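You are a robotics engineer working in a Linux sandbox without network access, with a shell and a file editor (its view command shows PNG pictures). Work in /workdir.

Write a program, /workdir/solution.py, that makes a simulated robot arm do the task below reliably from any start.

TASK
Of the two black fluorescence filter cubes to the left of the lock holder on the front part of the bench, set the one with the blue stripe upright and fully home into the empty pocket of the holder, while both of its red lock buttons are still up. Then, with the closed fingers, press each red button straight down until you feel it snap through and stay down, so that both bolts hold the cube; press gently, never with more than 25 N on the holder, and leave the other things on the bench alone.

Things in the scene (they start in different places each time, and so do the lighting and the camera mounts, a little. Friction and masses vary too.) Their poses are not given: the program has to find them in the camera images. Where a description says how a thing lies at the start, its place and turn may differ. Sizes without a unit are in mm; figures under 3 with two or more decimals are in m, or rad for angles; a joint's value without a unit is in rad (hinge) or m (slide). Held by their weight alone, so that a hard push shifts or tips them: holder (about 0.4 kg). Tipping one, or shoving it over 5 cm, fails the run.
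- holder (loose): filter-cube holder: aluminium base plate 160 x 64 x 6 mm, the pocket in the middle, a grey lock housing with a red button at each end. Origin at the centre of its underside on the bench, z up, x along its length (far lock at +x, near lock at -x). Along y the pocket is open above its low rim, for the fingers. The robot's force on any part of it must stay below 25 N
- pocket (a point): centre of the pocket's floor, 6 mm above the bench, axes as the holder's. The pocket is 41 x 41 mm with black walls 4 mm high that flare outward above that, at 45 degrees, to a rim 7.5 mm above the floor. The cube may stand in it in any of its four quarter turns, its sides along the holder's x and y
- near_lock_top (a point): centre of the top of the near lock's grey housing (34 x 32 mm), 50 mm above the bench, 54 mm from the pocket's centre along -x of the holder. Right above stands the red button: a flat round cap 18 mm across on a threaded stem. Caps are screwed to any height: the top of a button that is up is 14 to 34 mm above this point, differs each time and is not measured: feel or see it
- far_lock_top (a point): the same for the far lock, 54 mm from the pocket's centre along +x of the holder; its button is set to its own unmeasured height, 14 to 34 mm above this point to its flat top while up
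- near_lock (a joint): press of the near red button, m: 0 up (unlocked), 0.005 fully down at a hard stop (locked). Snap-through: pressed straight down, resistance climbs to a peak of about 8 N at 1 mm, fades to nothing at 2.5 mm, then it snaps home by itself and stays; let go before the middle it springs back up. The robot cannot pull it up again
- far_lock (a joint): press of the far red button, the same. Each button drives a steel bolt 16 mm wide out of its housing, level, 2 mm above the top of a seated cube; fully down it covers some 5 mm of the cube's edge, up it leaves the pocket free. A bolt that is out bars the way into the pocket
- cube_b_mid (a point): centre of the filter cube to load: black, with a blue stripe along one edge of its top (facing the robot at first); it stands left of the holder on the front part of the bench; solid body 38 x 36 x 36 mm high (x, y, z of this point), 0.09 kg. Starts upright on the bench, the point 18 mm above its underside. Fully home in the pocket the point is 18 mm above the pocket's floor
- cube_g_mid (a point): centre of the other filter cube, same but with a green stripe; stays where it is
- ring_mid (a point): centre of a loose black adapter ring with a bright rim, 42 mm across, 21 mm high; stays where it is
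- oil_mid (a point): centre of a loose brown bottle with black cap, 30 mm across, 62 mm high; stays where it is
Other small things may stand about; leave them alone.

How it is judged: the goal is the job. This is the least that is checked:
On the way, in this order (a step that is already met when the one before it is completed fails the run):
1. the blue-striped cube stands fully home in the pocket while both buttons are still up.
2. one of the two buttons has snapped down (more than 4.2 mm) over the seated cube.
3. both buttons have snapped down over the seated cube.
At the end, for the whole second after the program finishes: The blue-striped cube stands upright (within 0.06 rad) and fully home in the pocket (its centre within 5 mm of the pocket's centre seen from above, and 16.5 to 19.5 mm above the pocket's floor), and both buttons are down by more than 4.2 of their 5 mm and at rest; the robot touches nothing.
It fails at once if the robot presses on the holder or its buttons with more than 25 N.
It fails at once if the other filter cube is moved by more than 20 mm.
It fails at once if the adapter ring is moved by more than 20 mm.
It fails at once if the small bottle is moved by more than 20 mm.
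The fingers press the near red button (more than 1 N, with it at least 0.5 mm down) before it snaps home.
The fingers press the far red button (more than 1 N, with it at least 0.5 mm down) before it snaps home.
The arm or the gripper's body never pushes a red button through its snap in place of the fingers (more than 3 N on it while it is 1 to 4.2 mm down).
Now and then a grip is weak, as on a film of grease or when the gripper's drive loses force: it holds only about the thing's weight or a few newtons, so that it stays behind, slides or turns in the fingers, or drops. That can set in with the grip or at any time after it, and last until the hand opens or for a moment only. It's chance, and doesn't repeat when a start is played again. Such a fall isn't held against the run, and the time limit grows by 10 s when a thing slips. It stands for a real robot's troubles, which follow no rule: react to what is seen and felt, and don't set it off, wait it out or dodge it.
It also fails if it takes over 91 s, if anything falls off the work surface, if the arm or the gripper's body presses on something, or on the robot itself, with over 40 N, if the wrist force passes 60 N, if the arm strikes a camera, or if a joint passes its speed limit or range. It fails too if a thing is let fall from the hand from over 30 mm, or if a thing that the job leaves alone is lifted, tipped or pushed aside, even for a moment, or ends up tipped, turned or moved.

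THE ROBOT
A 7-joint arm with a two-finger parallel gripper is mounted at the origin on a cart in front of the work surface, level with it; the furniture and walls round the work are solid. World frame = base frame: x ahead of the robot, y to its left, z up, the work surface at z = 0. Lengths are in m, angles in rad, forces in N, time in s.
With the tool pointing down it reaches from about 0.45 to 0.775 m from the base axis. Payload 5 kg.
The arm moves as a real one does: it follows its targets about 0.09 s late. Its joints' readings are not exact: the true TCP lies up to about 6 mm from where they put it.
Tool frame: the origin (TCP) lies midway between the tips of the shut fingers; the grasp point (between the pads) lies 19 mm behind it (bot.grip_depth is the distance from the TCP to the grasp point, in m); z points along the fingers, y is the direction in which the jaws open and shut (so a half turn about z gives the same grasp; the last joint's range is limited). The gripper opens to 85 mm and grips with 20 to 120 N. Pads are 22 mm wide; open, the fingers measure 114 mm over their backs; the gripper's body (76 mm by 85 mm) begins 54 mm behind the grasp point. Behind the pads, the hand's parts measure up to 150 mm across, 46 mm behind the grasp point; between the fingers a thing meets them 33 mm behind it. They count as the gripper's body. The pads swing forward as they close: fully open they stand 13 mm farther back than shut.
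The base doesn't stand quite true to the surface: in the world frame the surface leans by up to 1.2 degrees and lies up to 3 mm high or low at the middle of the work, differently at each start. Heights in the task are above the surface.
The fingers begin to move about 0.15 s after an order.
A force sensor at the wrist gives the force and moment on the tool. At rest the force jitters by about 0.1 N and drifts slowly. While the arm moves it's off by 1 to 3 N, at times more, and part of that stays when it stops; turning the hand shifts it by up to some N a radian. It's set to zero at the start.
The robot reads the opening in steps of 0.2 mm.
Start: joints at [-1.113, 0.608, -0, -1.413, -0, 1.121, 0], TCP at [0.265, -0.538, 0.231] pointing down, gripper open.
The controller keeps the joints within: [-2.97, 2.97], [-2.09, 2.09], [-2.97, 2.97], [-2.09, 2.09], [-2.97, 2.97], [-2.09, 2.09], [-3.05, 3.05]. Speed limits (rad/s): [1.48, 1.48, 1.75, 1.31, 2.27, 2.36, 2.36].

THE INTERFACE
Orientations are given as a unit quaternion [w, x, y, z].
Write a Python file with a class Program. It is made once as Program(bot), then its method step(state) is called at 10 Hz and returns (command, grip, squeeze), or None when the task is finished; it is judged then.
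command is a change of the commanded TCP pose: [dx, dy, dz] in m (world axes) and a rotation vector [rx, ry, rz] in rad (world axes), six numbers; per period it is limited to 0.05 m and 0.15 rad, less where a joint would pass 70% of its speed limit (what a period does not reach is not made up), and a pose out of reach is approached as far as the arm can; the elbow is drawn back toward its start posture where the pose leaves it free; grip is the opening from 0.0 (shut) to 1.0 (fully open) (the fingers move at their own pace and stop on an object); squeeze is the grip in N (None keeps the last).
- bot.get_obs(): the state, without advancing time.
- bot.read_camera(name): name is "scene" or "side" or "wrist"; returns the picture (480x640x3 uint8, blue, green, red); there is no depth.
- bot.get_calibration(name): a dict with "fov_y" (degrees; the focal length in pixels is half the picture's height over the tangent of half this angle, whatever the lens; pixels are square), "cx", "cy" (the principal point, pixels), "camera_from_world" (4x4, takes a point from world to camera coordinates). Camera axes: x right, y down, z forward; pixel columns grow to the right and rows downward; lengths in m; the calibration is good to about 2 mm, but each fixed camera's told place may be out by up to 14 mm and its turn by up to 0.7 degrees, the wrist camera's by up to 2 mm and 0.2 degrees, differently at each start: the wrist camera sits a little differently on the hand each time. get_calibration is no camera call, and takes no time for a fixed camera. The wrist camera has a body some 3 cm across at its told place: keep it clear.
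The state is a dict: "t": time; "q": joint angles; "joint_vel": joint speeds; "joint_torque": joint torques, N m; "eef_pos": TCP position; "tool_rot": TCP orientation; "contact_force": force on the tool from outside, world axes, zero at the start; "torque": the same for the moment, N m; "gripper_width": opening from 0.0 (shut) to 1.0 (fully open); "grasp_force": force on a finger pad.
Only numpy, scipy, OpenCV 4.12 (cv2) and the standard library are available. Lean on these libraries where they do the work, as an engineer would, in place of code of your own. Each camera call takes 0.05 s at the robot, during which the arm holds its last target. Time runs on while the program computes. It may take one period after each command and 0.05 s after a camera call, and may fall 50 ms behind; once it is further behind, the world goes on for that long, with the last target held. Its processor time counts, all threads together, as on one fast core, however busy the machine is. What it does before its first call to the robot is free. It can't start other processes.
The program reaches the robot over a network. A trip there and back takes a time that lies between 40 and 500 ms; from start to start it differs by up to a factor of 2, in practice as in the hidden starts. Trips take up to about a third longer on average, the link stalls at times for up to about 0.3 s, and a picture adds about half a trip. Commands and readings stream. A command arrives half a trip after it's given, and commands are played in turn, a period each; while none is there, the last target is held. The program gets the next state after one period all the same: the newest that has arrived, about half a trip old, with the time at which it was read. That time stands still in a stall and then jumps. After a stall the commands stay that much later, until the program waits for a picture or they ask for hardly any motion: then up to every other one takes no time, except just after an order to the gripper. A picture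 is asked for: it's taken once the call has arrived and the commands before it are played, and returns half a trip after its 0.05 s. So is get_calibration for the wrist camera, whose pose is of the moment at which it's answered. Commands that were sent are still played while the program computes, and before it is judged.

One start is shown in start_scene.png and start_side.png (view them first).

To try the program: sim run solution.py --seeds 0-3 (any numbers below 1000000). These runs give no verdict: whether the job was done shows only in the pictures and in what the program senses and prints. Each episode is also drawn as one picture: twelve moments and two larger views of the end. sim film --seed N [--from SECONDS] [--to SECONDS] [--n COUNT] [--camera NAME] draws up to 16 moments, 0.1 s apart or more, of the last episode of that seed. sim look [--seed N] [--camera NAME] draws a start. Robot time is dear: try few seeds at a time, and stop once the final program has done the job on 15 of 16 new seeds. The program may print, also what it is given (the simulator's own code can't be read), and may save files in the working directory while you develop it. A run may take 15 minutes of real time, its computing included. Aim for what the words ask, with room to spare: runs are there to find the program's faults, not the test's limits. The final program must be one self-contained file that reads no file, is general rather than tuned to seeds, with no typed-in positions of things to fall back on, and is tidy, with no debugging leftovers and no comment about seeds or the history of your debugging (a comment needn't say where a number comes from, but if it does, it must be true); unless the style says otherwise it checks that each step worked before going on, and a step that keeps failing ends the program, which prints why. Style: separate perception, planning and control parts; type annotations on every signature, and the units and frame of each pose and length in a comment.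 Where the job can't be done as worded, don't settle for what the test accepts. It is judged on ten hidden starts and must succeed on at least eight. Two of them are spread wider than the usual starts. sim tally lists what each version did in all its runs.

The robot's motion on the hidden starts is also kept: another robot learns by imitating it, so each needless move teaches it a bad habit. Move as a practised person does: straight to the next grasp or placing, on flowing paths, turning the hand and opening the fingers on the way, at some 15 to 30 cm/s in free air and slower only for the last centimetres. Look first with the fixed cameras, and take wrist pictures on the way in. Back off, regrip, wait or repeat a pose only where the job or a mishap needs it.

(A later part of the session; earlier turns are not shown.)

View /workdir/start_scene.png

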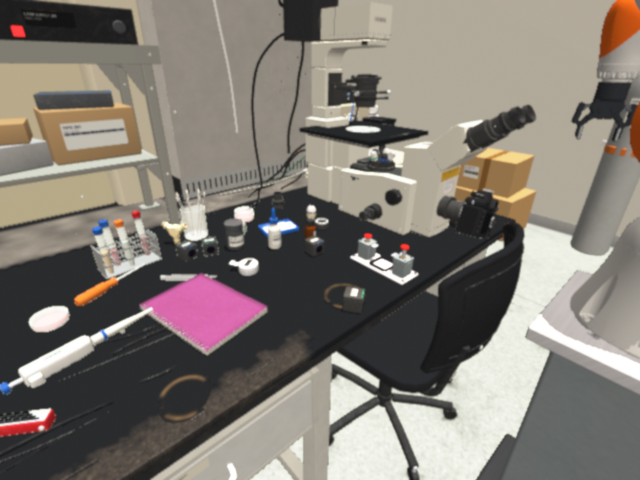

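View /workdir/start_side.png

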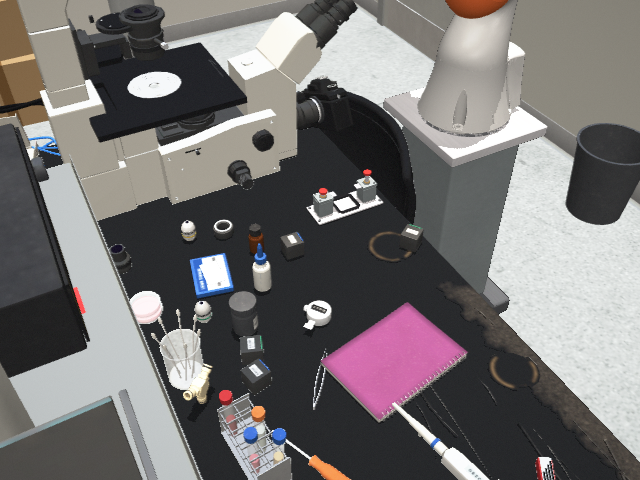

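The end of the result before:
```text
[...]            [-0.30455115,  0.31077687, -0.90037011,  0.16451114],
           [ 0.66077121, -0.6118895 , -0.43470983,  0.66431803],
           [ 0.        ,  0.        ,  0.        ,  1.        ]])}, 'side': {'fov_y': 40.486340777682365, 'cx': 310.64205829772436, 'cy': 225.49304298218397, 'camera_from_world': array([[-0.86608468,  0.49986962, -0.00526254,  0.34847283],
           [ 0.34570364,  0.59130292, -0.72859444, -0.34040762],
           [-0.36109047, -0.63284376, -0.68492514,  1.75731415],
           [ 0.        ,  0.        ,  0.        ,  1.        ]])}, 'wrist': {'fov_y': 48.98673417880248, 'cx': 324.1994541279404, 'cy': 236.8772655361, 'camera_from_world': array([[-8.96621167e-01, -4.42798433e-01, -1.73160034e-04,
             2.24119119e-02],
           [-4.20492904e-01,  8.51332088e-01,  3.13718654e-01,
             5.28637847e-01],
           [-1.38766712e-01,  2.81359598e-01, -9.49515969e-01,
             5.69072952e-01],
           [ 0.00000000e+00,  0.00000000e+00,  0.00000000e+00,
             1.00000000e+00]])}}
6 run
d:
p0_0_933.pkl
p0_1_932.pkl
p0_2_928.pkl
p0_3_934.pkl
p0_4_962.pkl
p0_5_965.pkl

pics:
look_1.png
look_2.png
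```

```bash
cd /workdir; cat > v0.py <<'E'
import pickle,glob,cv2,numpy as np
from scipy.spatial.transform import Rotation as R
fs=sorted(glob.glob('d/p0_*'))
A=[];B=[]
for f in fs:
    d=pickle.load(open(f,'rb'))
    A.append(cv2.resize(d['side'][0][150:310,200:460],None,fx=3,fy=3,interpolation=cv2.INTER_CUBIC))
    B.append(cv2.resize(d['scene'][0][190:330,260:460],None,fx=4,fy=4,interpolation=cv2.INTER_CUBIC))
    for n in('scene','side'):
        print(n,np.linalg.inv(d[n][1]['camera_from_world'])[:3,3].round(3))
cv2.imwrite('d/a.png',np.vstack([np.hstack(A[i:i+2]) for i in (0,2,4)]))
cv2.imwrite('d/b.png',np.vstack([np.hstack(B[i:i+2]) for i in (0,2,4)]))
cv2.imwrite('d/w.png',d['wrist'][0])
st=d['st'];q=st['tool_rot'];T=np.eye(4);T[:3,:3]=R.from_quat(q,scalar_first=True).as_matrix();T[:3,3]=st['eef_pos']
print(T.round(3));print((np.linalg.inv(T)@np.linalg.inv(d['wrist'][1]['camera_from_world'])).round(4))
E
python3 v0.py
```

View /workdir/d/a.png

View /workdir/d/b.png

View /workdir/d/w.png

```text
scene [0.067 0.818 0.446]
side [1.063 1.168 0.945]
scene [0.031 0.796 0.448]
side [1.051 1.153 0.963]
scene [0.04  0.791 0.451]
side [1.03  1.152 0.941]
scene [0.036 0.813 0.438]
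side [1.01  1.162 0.959]
scene [0.056 0.826 0.474]
side [1.047 1.168 0.949]
scene [0.051 0.821 0.449]
side [1.054 1.139 0.957]
[[ 0.442 -0.897 -0.     0.265]
 [-0.897 -0.442  0.    -0.538]
 [-0.    -0.    -1.     0.231]
 [ 0.     0.     0.     1.   ]]
[[ 9.000e-04 -9.495e-01 -3.137e-01  8.050e-02]
 [ 1.000e+00  9.000e-04  1.000e-04 -2.300e-02]
 [ 2.000e-04 -3.137e-01  9.495e-01 -1.432e-01]
 [ 0.000e+00  0.000e+00  0.000e+00  1.000e+00]]
```

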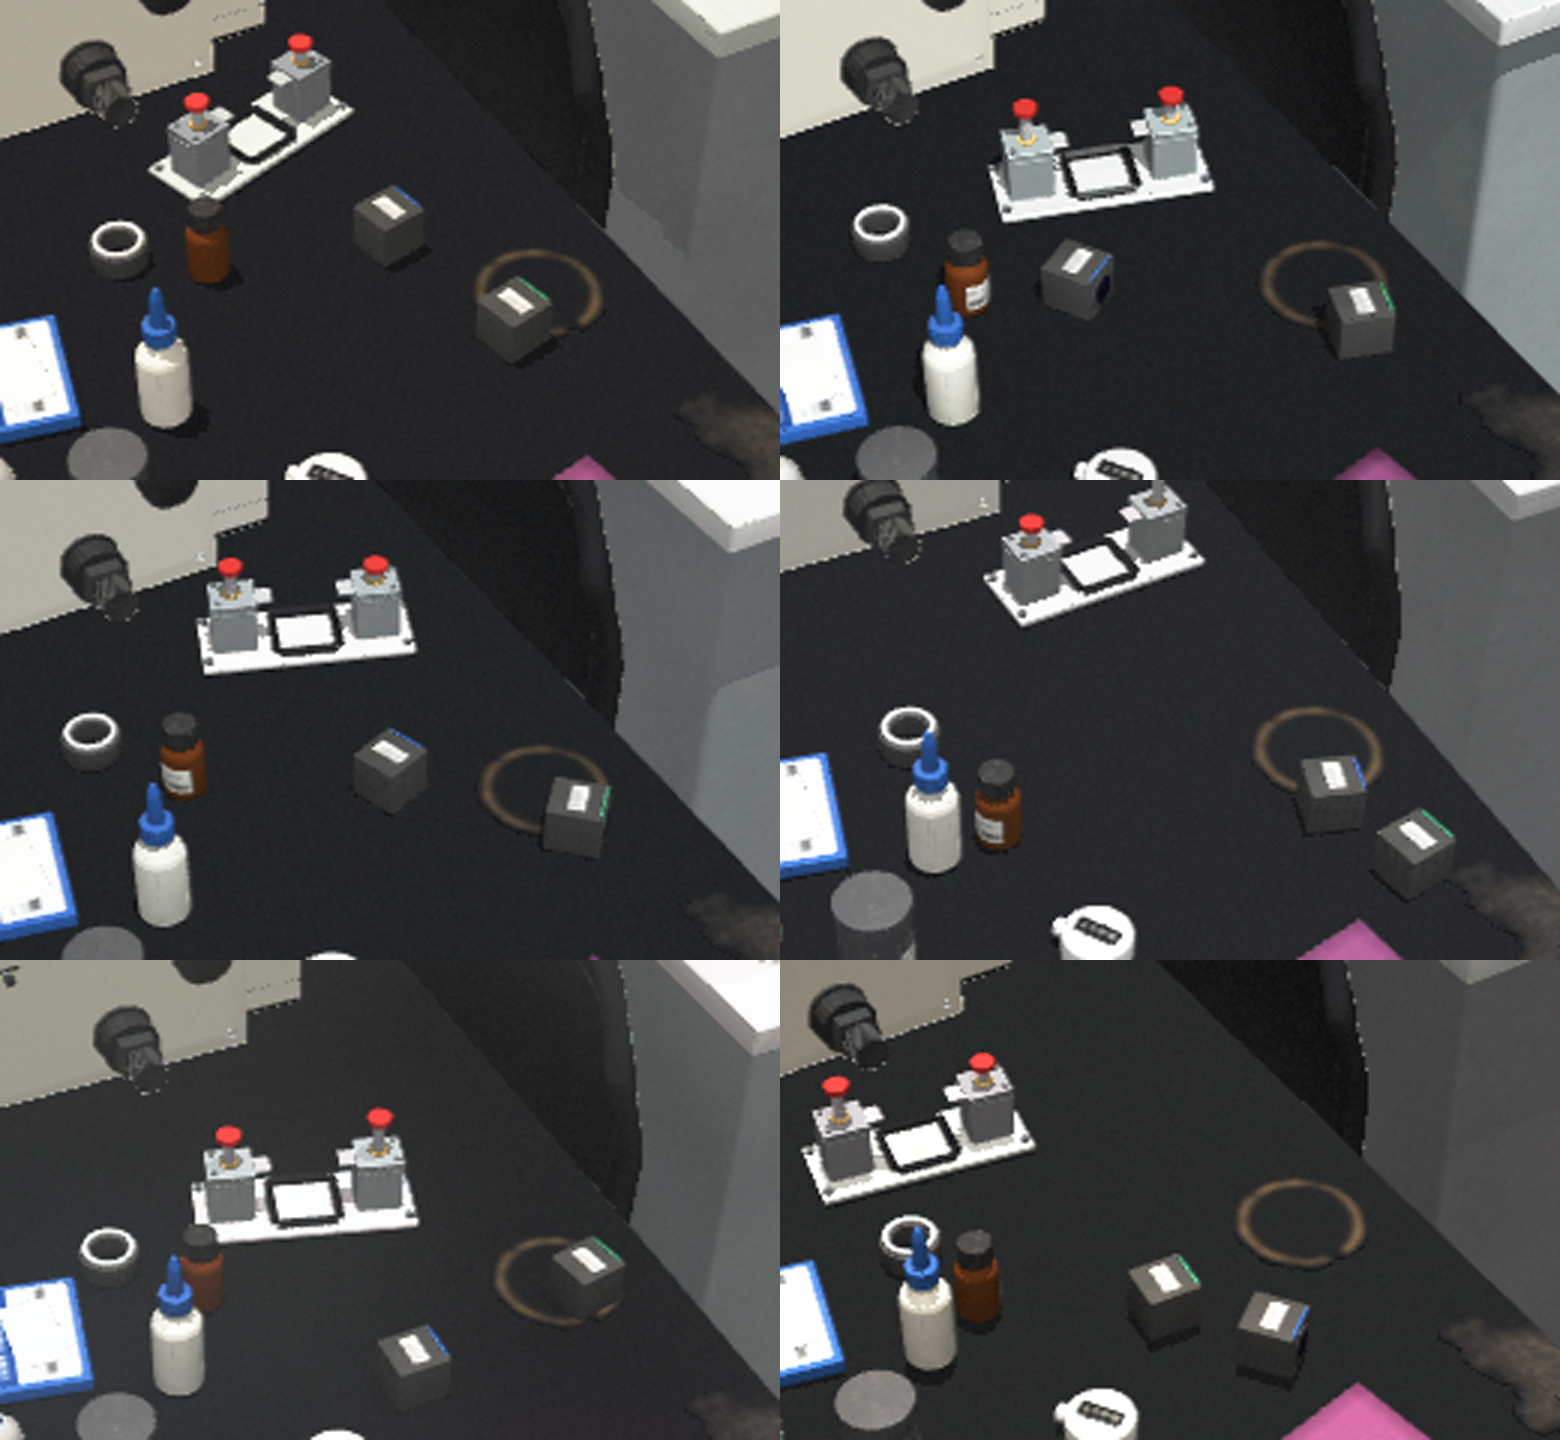

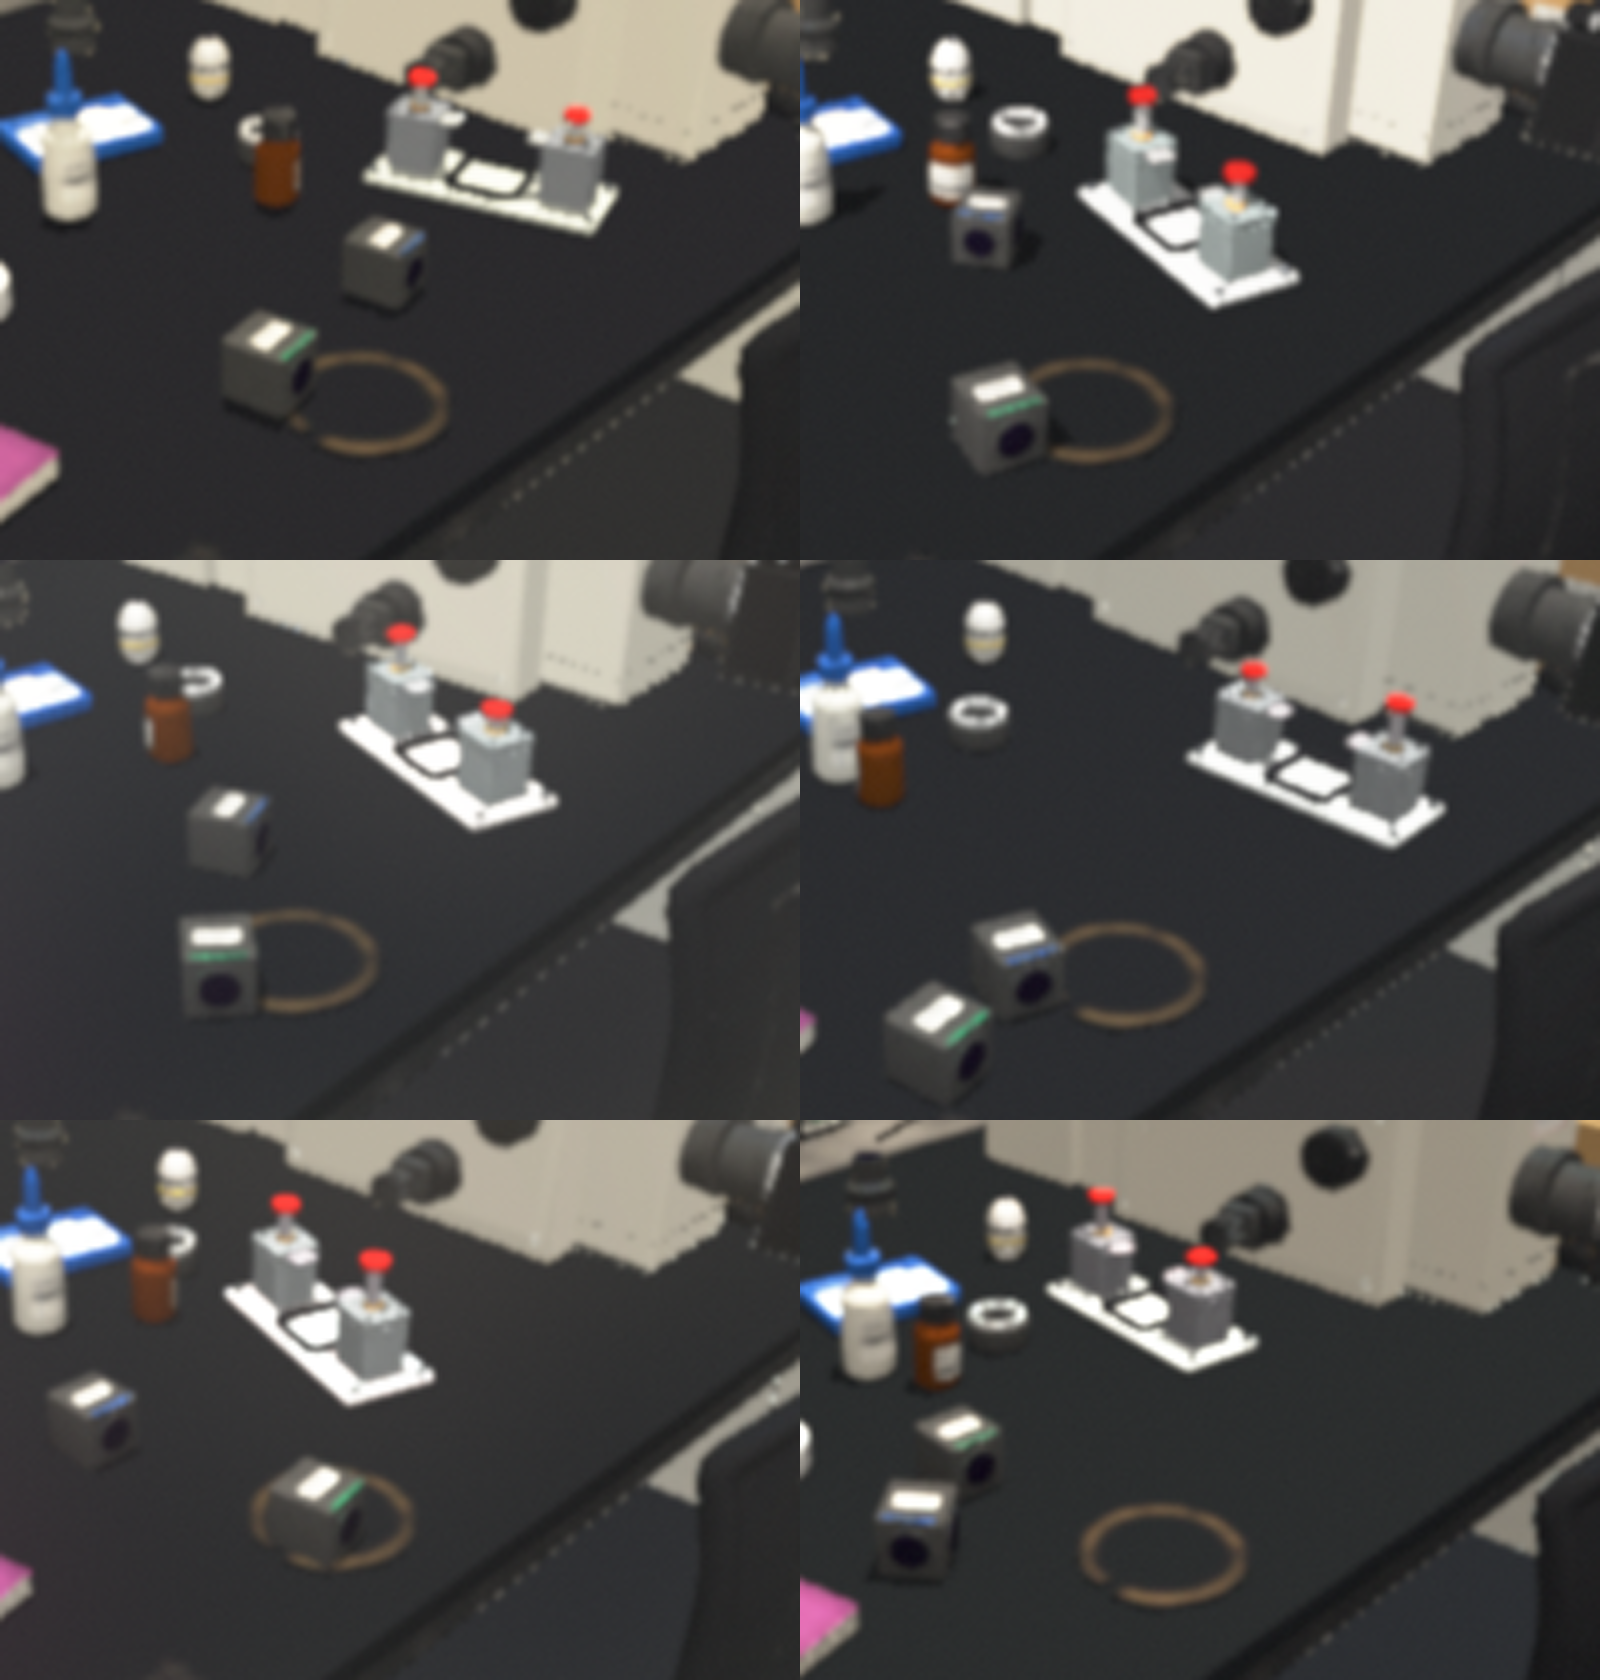

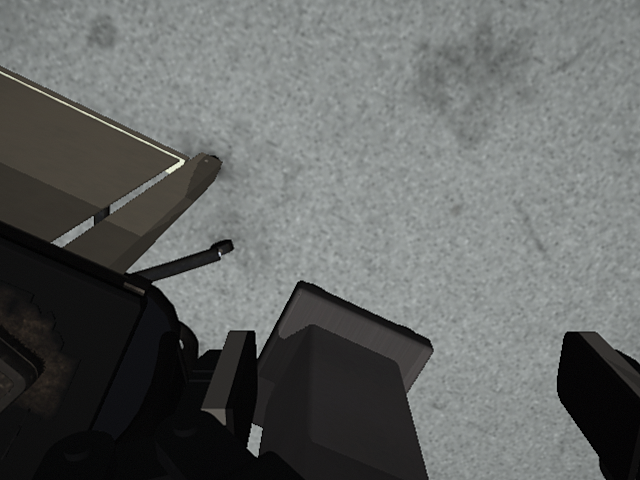

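```bash
cd /workdir; cat > v1.py <<'E'
import pickle,glob,cv2,numpy as np
fs=sorted(glob.glob('d/p0_*'))
d=pickle.load(open(fs[1],'rb'))
cv2.imwrite('d/a.png',np.vstack([cv2.resize(d['side'][0][0:260,60:460],None,fx=3,fy=3,interpolation=cv2.INTER_CUBIC),cv2.resize(d['scene'][0][40:300,240:640],None,fx=3,fy=3,interpolation=cv2.INTER_CUBIC)]))
def P(c):
    f=240/np.tan(np.radians(c['fov_y'])/2);return np.array([[f,0,c['cx']],[0,f,c['cy']],[0,0,1]])@c['camera_from_world'][:3]
for f in fs:
    d=pickle.load(open(f,'rb'));pts={}
    for n in('scene','side'):
        im=d[n][0].astype(int);m=((im[...,2]>150)&(im[...,2]>2.5*im[...,1])&(im[...,2]>2.5*im[...,0])).astype(np.uint8)
        k,l,s,c=cv2.connectedComponentsWithStats(m);pts[n]=[c[i] for i in range(1,k) if 8<s[i,4]<150]
    for a in pts['scene']:
        for b in pts['side']:
            X=cv2.triangulatePoints(P(d['scene'][1]),P(d['side'][1]),a,b)[:,0];X/=X[3]
            u=P(d['side'][1])@X;e=np.linalg.norm(u[:2]/u[2]-b)
            if e<12 and 0.03<X[2]<.12: print(f,X[:3].round(3),e.round(1))
E
python3 v1.py
```

View /workdir/d/a.png

```text
d/p0_0_933.pkl [0.606 0.124 0.073] 1.1
d/p0_0_933.pkl [0.906 0.605 0.11 ] 1.1
d/p0_0_933.pkl [0.504 0.091 0.071] 1.3
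d/p0_1_932.pkl [0.919 0.612 0.104] 0.2
d/p0_1_932.pkl [0.525 0.24  0.097] 1.4
d/p0_1_932.pkl [0.597 0.152 0.05 ] 0.6
d/p0_1_932.pkl [0.491 0.183 0.041] 0.7
d/p0_2_928.pkl [0.498 0.199 0.111] 2.4
d/p0_2_928.pkl [0.567 0.103 0.066] 1.5
d/p0_2_928.pkl [0.901 0.605 0.113] 2.5
d/p0_2_928.pkl [0.464 0.139 0.056] 1.3
d/p0_3_934.pkl [0.561 0.115 0.072] 1.1
d/p0_3_934.pkl [0.452 0.109 0.083] 1.1
d/p0_4_962.pkl [0.908 0.61  0.116] 0.9
d/p0_4_962.pkl [0.64  0.192 0.076] 0.5
d/p0_4_962.pkl [0.537 0.222 0.083] 0.5
d/p0_5_965.pkl [0.707 0.142 0.081] 0.2
d/p0_5_965.pkl [0.601 0.157 0.07 ] 0.1
```

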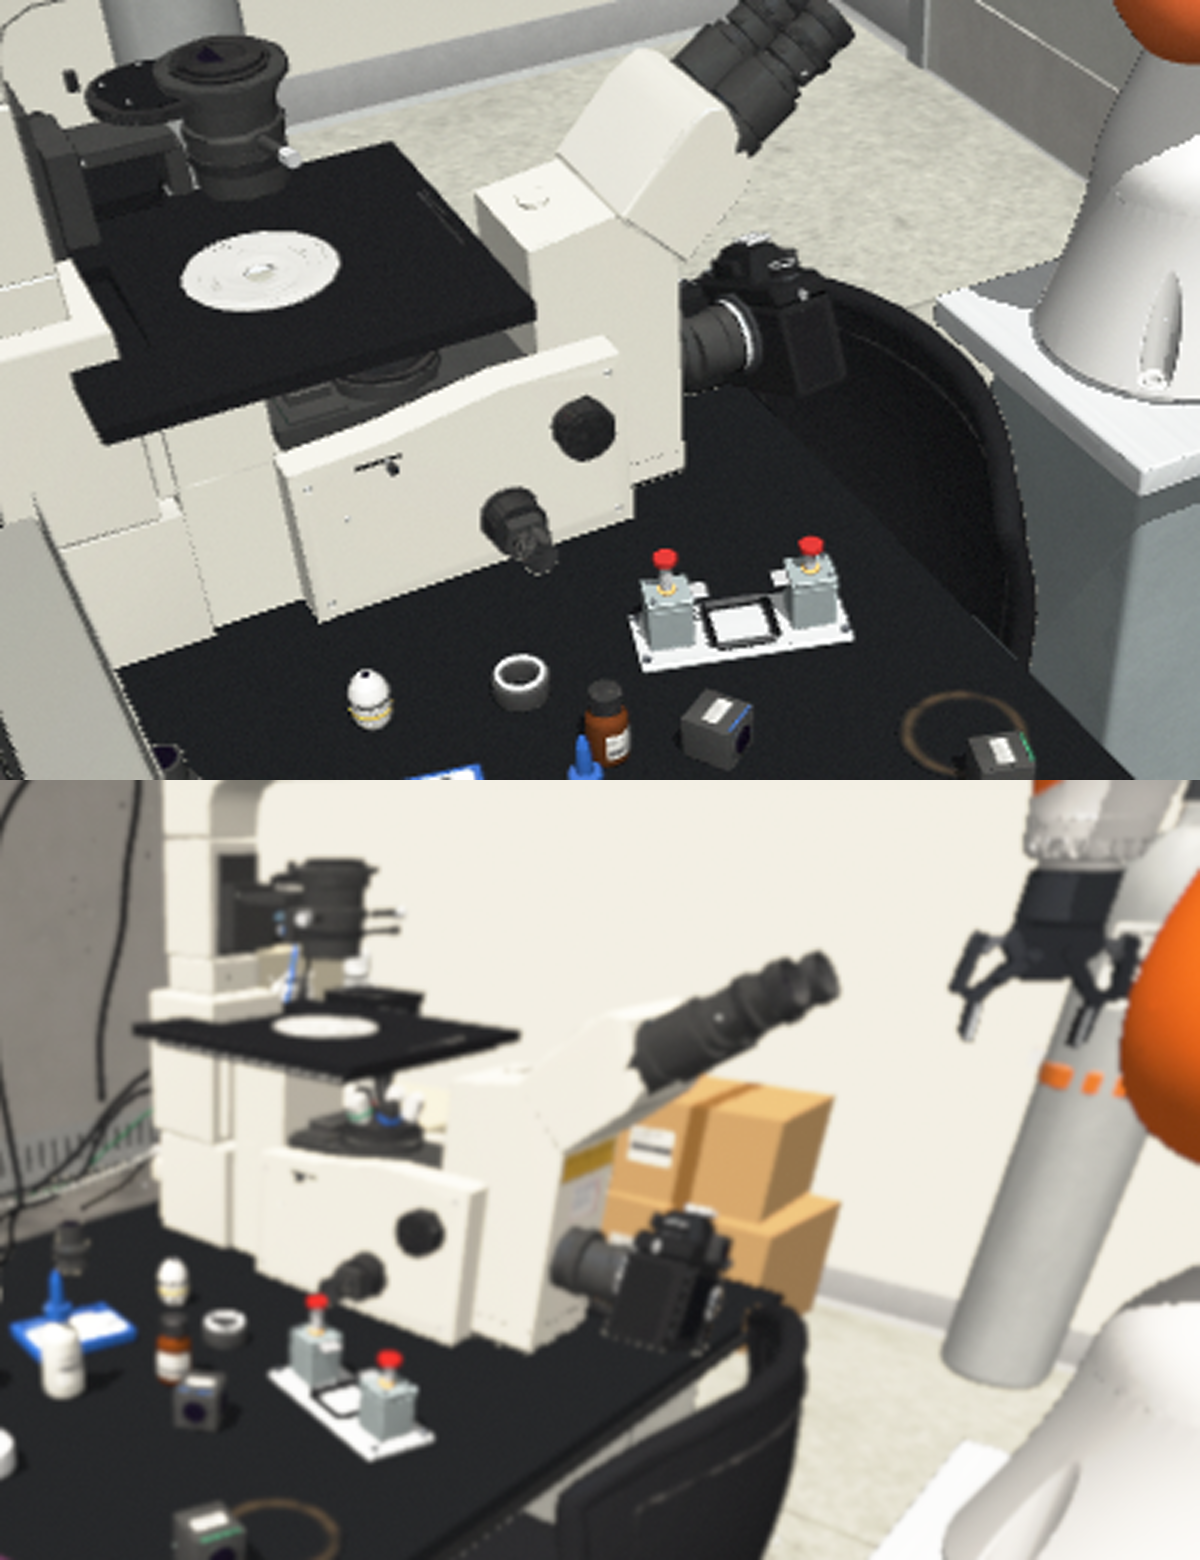

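```bash
cd /workdir; cat > v2.py <<'E'
import pickle,glob,cv2,numpy as np
fs=sorted(glob.glob('d/p0_*'))
d=pickle.load(open(fs[1],'rb'))
def P(c):
    f=240/np.tan(np.radians(c['fov_y'])/2);return np.array([[f,0,c['cx']],[0,f,c['cy']],[0,0,1]])@c['camera_from_world'][:3]
for n,b,a in [('eye',(835,20),(790,975)),('stage fr-left',(535,315),(340,1075)),('stage fr-right',(392,145),(520,1033)),('stage back-left',(105,440),(135,1030)),('dslr top',(755,238),(695,1212)),('knob',(540,560),(330,1295)),('body corner',(683,468),(530,1350)),('body c2',(618,352),(485,1190)),('cond',(220,50),(330,862)),('head top',(715,110),(640,1025)),('glue tip',(582,738),(55,1272)),('oil',(604,690),(173,1320)),('ring',(520,670),(225,1320))]:
    b=np.array([b[0]/3+60,b[1]/3]);a=np.array([a[0]/3+240,(a[1]-780)/3+40])
    X=cv2.triangulatePoints(P(d['scene'][1]),P(d['side'][1]),a,b)[:,0];X/=X[3]
    u=P(d['side'][1])@X;print(n,X[:3].round(3),np.linalg.norm(u[:2]/u[2]-b).round(1))
# top-down warps
out=[]
for f in fs:
    d=pickle.load(open(f,'rb'))
    Pm=P(d['side'][1]);z=0.036
    # px (u,v): y=0.7-u/1000, x=1.0-v/1000
    M=np.array([[0,-.001,1.0],[-.001,0,.7],[0,0,z],[0,0,1]])
    im=cv2.warpPerspective(d['side'][0],Pm@M,(750,650),flags=cv2.WARP_INVERSE_MAP|cv2.INTER_LINEAR)
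    for k in range(8):
        cv2.line(im,(k*100,0),(k*100,650),(0,90,90));cv2.line(im,(0,k*100),(750,k*100),(0,90,90))
        cv2.putText(im,'y%.1f'%(.7-k/10),(k*100,640),0,.4,(0,255,255));cv2.putText(im,'x%.1f'%(1-k/10),(0,k*100),0,.4,(0,255,255))
    out.append(im)
cv2.imwrite('d/a.png',np.vstack([np.hstack(out[i:i+2]) for i in (0,2,4)]))
E
python3 v2.py
```

View /workdir/d/a.png

```text
eye [ 0.333 -0.057  0.317] 2.1
stage fr-left [0.646 0.071 0.227] 0.7
stage fr-right [ 0.642 -0.214  0.222] 0.8
stage back-left [0.942 0.064 0.226] 1.2
dslr top [ 0.381 -0.102  0.119] 0.6
knob [0.659 0.06  0.005] 0.6
body corner [ 0.488 -0.038 -0.035] 0.9
body c2 [ 0.547 -0.019  0.114] 1.7
cond [ 0.788 -0.075  0.391] 0.1
head top [ 0.438 -0.054  0.272] 1.6
glue tip [0.741 0.328 0.088] 0.8
oil [0.688 0.241 0.032] 0.4
ring [ 0.716  0.15  -0.01 ] 0.5
```

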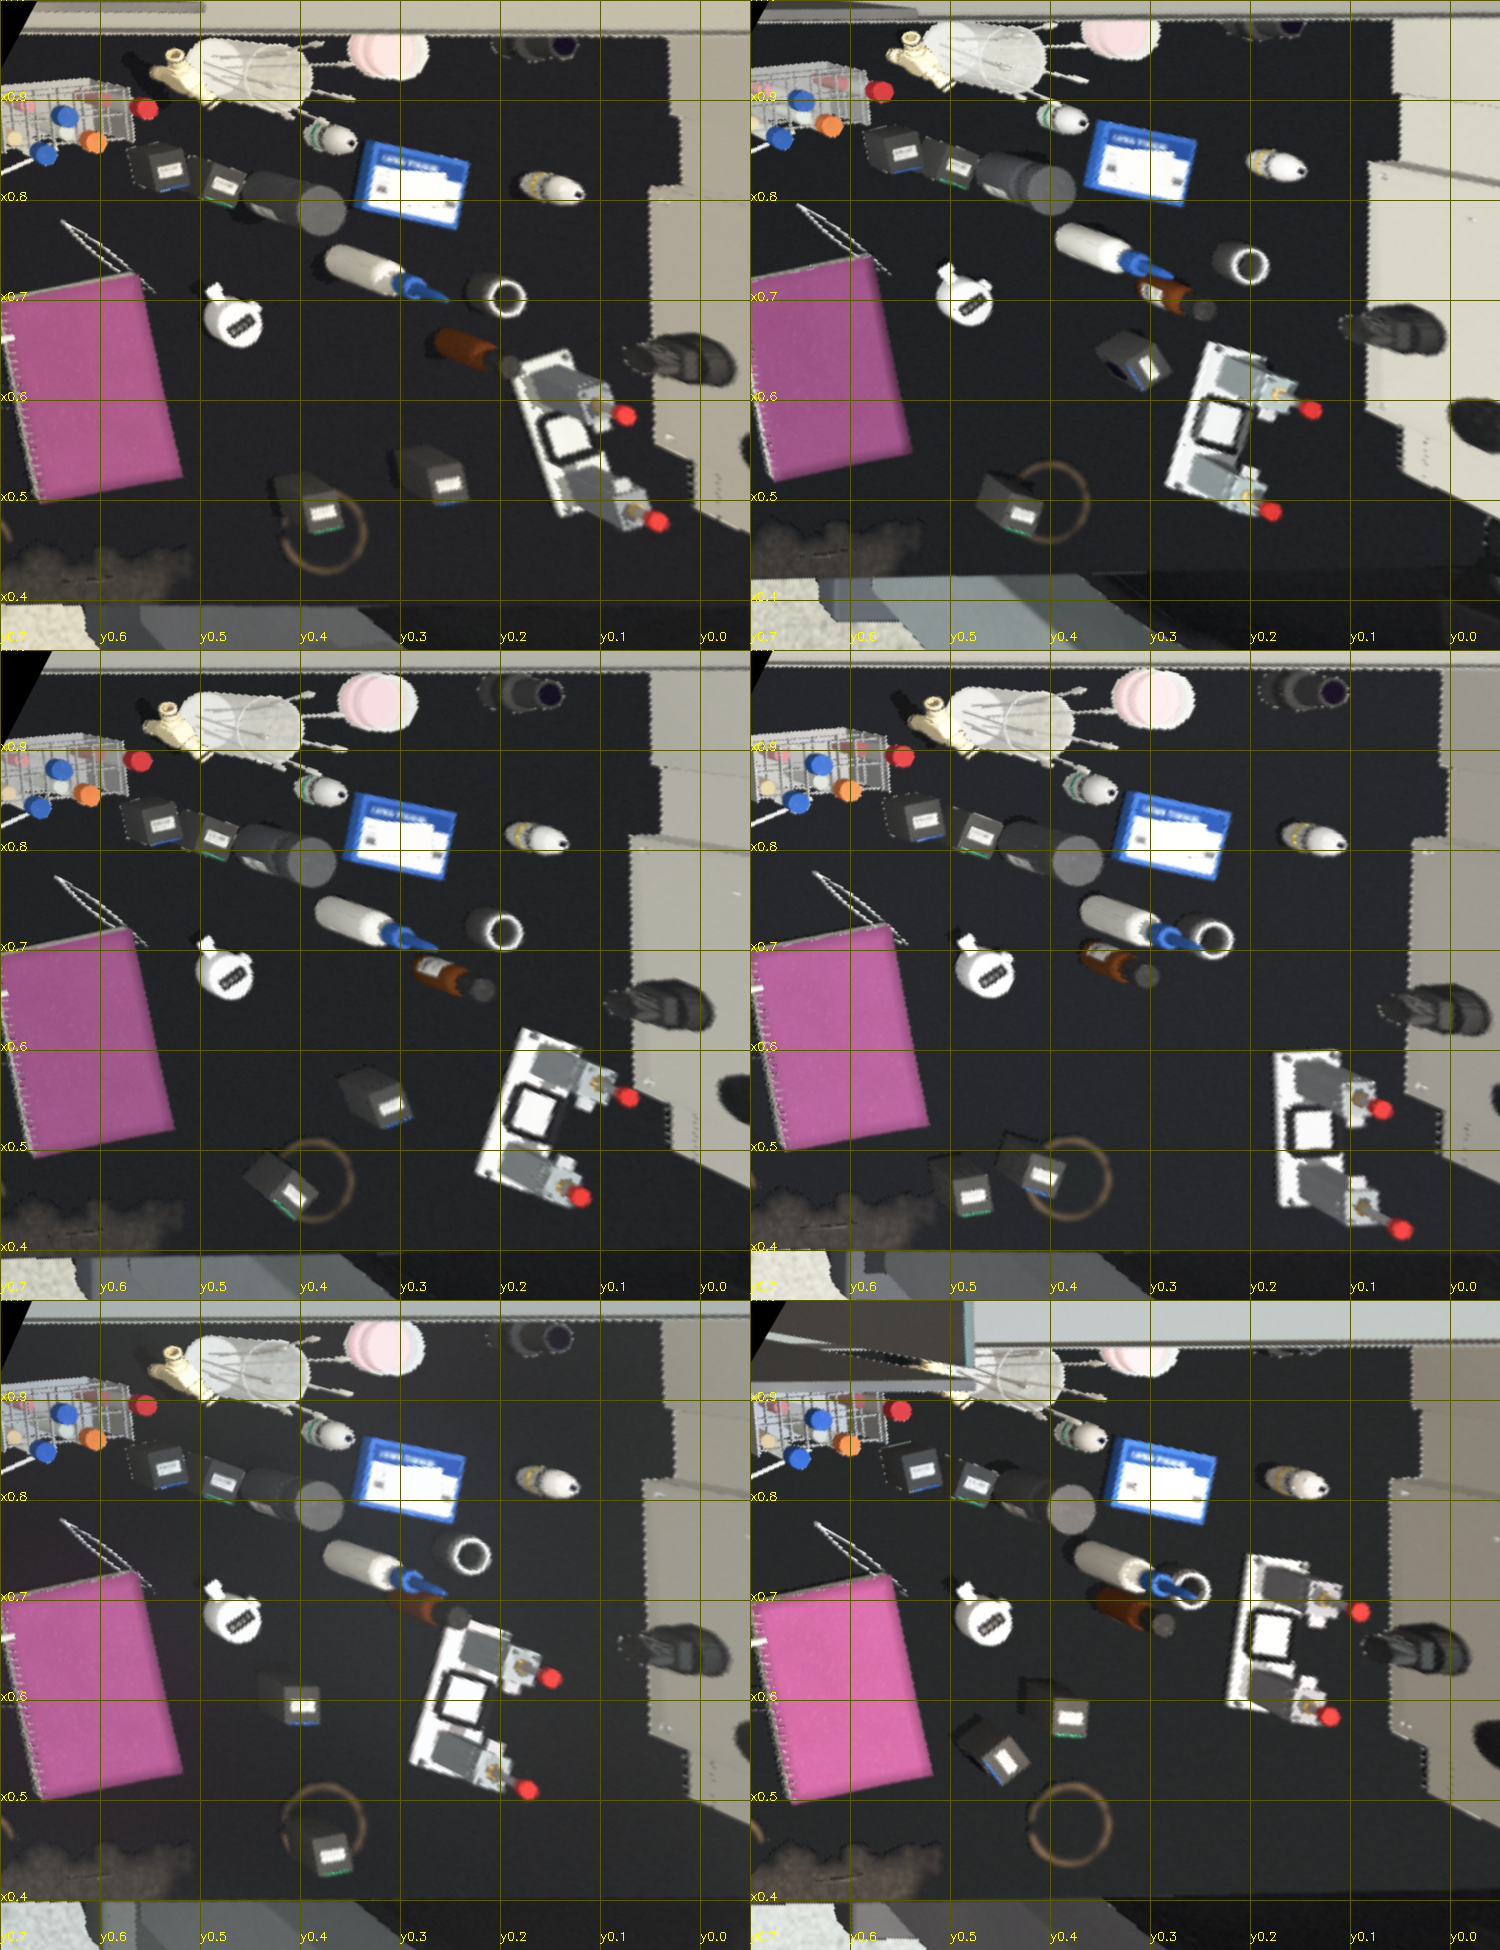

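```bash
cd /workdir; cat > probe1.py <<'E'
import numpy as np, cv2, pickle, os
from scipy.spatial.transform import Rotation as R
from scipy.interpolate import make_interp_spline
def K(c):
    f=240/np.tan(np.radians(c['fov_y'])/2);return np.array([[f,0,c['cx']],[0,f,c['cy']],[0,0,1]])
def bp(c,uv,z):
    T=np.linalg.inv(c['camera_from_world']);d=T[:3,:3]@np.linalg.inv(K(c))@np.r_[uv,1];return T[:3,3]+d*(z-T[2,3])/d[2]
def blobs(m,lo,hi):
    k,l,s,c=cv2.connectedComponentsWithStats(m.astype(np.uint8));return [c[i] for i in range(1,k) if lo<s[i,4]<hi]
class Program:
    def __init__(s,bot): s.b=bot;s.g=s.run();s.log=[];s.pics=[]
    def step(s,st):
        s.st=st;s.log.append((st,getattr(s,'p',None)));return next(s.g,None)
    def go(s,pts,yaw,T,grip=1.):
        pts=np.array([s.p]+list(pts));u=np.r_[0,np.cumsum(np.linalg.norm(np.diff(pts,axis=0),axis=1))];sp=make_interp_spline(u/u[-1],pts,k=min(2,len(pts)-1))
        n=int(T*10);y0=s.y
        for i in range(1,n+1):
            a=.5-.5*np.cos(np.pi*i/n);p=sp(a);y=y0+(yaw-y0)*a
            c=np.r_[p-s.p,0,0,y-s.y];s.p,s.y=p,y;yield c,grip,40
        for i in range(3): yield np.zeros(6),grip,40
    def pic(s):
        im=s.b.read_camera('wrist');st=s.b.get_obs();c=s.b.get_calibration('wrist');s.pics.append((im,c,st));print(st['t'],(st['eef_pos']-s.p).round(4),st['contact_force'].round(1))
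    def run(s):
        b=s.b;s.p=s.st['eef_pos'].copy();Rm=R.from_quat(s.st['tool_rot'],scalar_first=True).as_matrix();s.y=np.arctan2(Rm[1,0],Rm[0,0])
        fx={n:(b.read_camera(n),b.get_calibration(n)) for n in('scene','side')}
        im,c=fx['side'];I=im.astype(int)
        red=[bp(c,u,.074) for u in blobs((I[...,2]>150)&(I[...,2]>2.5*I[...,1])&(I[...,2]>2.5*I[...,0]),8,150)]
        h=np.mean([p for p in red if .35<p[0]<.8 and 0<p[1]<.35],0)
        bl=[bp(c,u,.036) for u in blobs((I[...,0]>I[...,2]+30)&(I[...,0]>I[...,1]+15),1,30)]
        cb=np.mean([p for p in bl if .35<p[0]<.67 and .2<p[1]<.6],0)+[.015,0,0];print(h,cb)
        m=(h+cb)/2
        yield from s.go([[.43,-.33,.36],[.52,-.08,.38],[.52,.1,.33],[m[0]-.02,m[1]-.02,.22]],0,5);s.pic()
        yield from s.go([[cb[0]-.01,cb[1]-.0,.14]],0,1.2,.7);s.pic()
        yield from s.go([[cb[0],cb[1],.08]],0,1,.7);s.pic()
        yield from s.go([[m[0],m[1],.14],[h[0]-.02,h[1]+.02,.16]],0,2,.7);s.pic()
        yield from s.go([[h[0]-.04,h[1]+.02,.12]],0.3,1.5,0);s.pic()
        pickle.dump(dict(fx=fx,pics=s.pics,log=s.log),open('d/p1_%d.pkl'%os.getpid(),'wb'))
E
sim run probe1.py --seeds 2-4; ls d pics
```

```text
seed 2: ran (16.49 s)
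  peaks (forces smoothed over 0.04 s; joint_speed as a share of its limit): {'wrist_N': 0.92, 'joint_speed': 0.31}
  printed:
    [0.56125864 0.20044515 0.074     ] [0.63766987 0.31508853 0.036     ]
    6.125 [-0.  0.  0.] [ 0.1 -0.1  0.3]
    8.1 [-0.  0. -0.] [ 0.  -0.1  0.1]
    9.875 [-0.  0.  0.] [-0.3 -0.4  0.1]
    12.6583 [-0. -0.  0.] [0.2 0.  0.1]
    14.9333 [-0.  0.  0.] [ 0.4  0.4 -0.2]
seed 3: ran (16.09 s)
  peaks (forces smoothed over 0.04 s; joint_speed as a share of its limit): {'wrist_N': 1.45, 'joint_speed': 0.31}
  printed:
    [0.50231131 0.10353371 0.074     ] [0.47244531 0.41161398 0.036     ]
    6.025 [-0.  0.  0.] [ 0.1 -0.3 -0.1]
    7.9417 [-0.  0.  0.] [-0.3 -0.4 -0.1]
    9.65 [-0.  0.  0.] [-0.5 -0.2 -0.7]
    12.375 [-0. -0.  0.] [-0.5 -0.1 -0.4]
    14.5833 [-0. -0. -0.] [-0.1 -0.  -0.4]
seed 4: ran (15.79 s)
  peaks (forces smoothed over 0.04 s; joint_speed as a share of its limit): {'wrist_N': 1.08, 'joint_speed': 0.32}
  printed:
    [0.58625731 0.20250459 0.074     ] [0.59193933 0.39615058 0.036     ]
    5.95 [-0.  0.  0.] [ 0.5  0.1 -0.2]
    7.8083 [-0.  0. -0.] [ 0.5 -0.1 -0.4]
    9.475 [-0.  0.  0.] [0.6 0.  0.5]
    12.1417 [-0. -0. -0.] [ 1.  -0.1  0. ]
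    14.3083 [-0.  0.  0.] [1.  0.3 0.3]
seed 2 drawn, picture: /workdir/pics/film_9_2.png
seed 3 drawn, picture: /workdir/pics/film_9_3.png
seed 4 drawn, picture: /workdir/pics/film_9_4.png
3 run
d:
a.png
b.png
p0_0_933.pkl
p0_1_932.pkl
p0_2_928.pkl
p0_3_934.pkl
p0_4_962.pkl
p0_5_965.pkl
p1_1085.pkl
p1_1086.pkl
p1_1088.pkl
w.png

pics:
film_9_2.png
film_9_3.png
film_9_4.png
look_1.png
look_2.png
```

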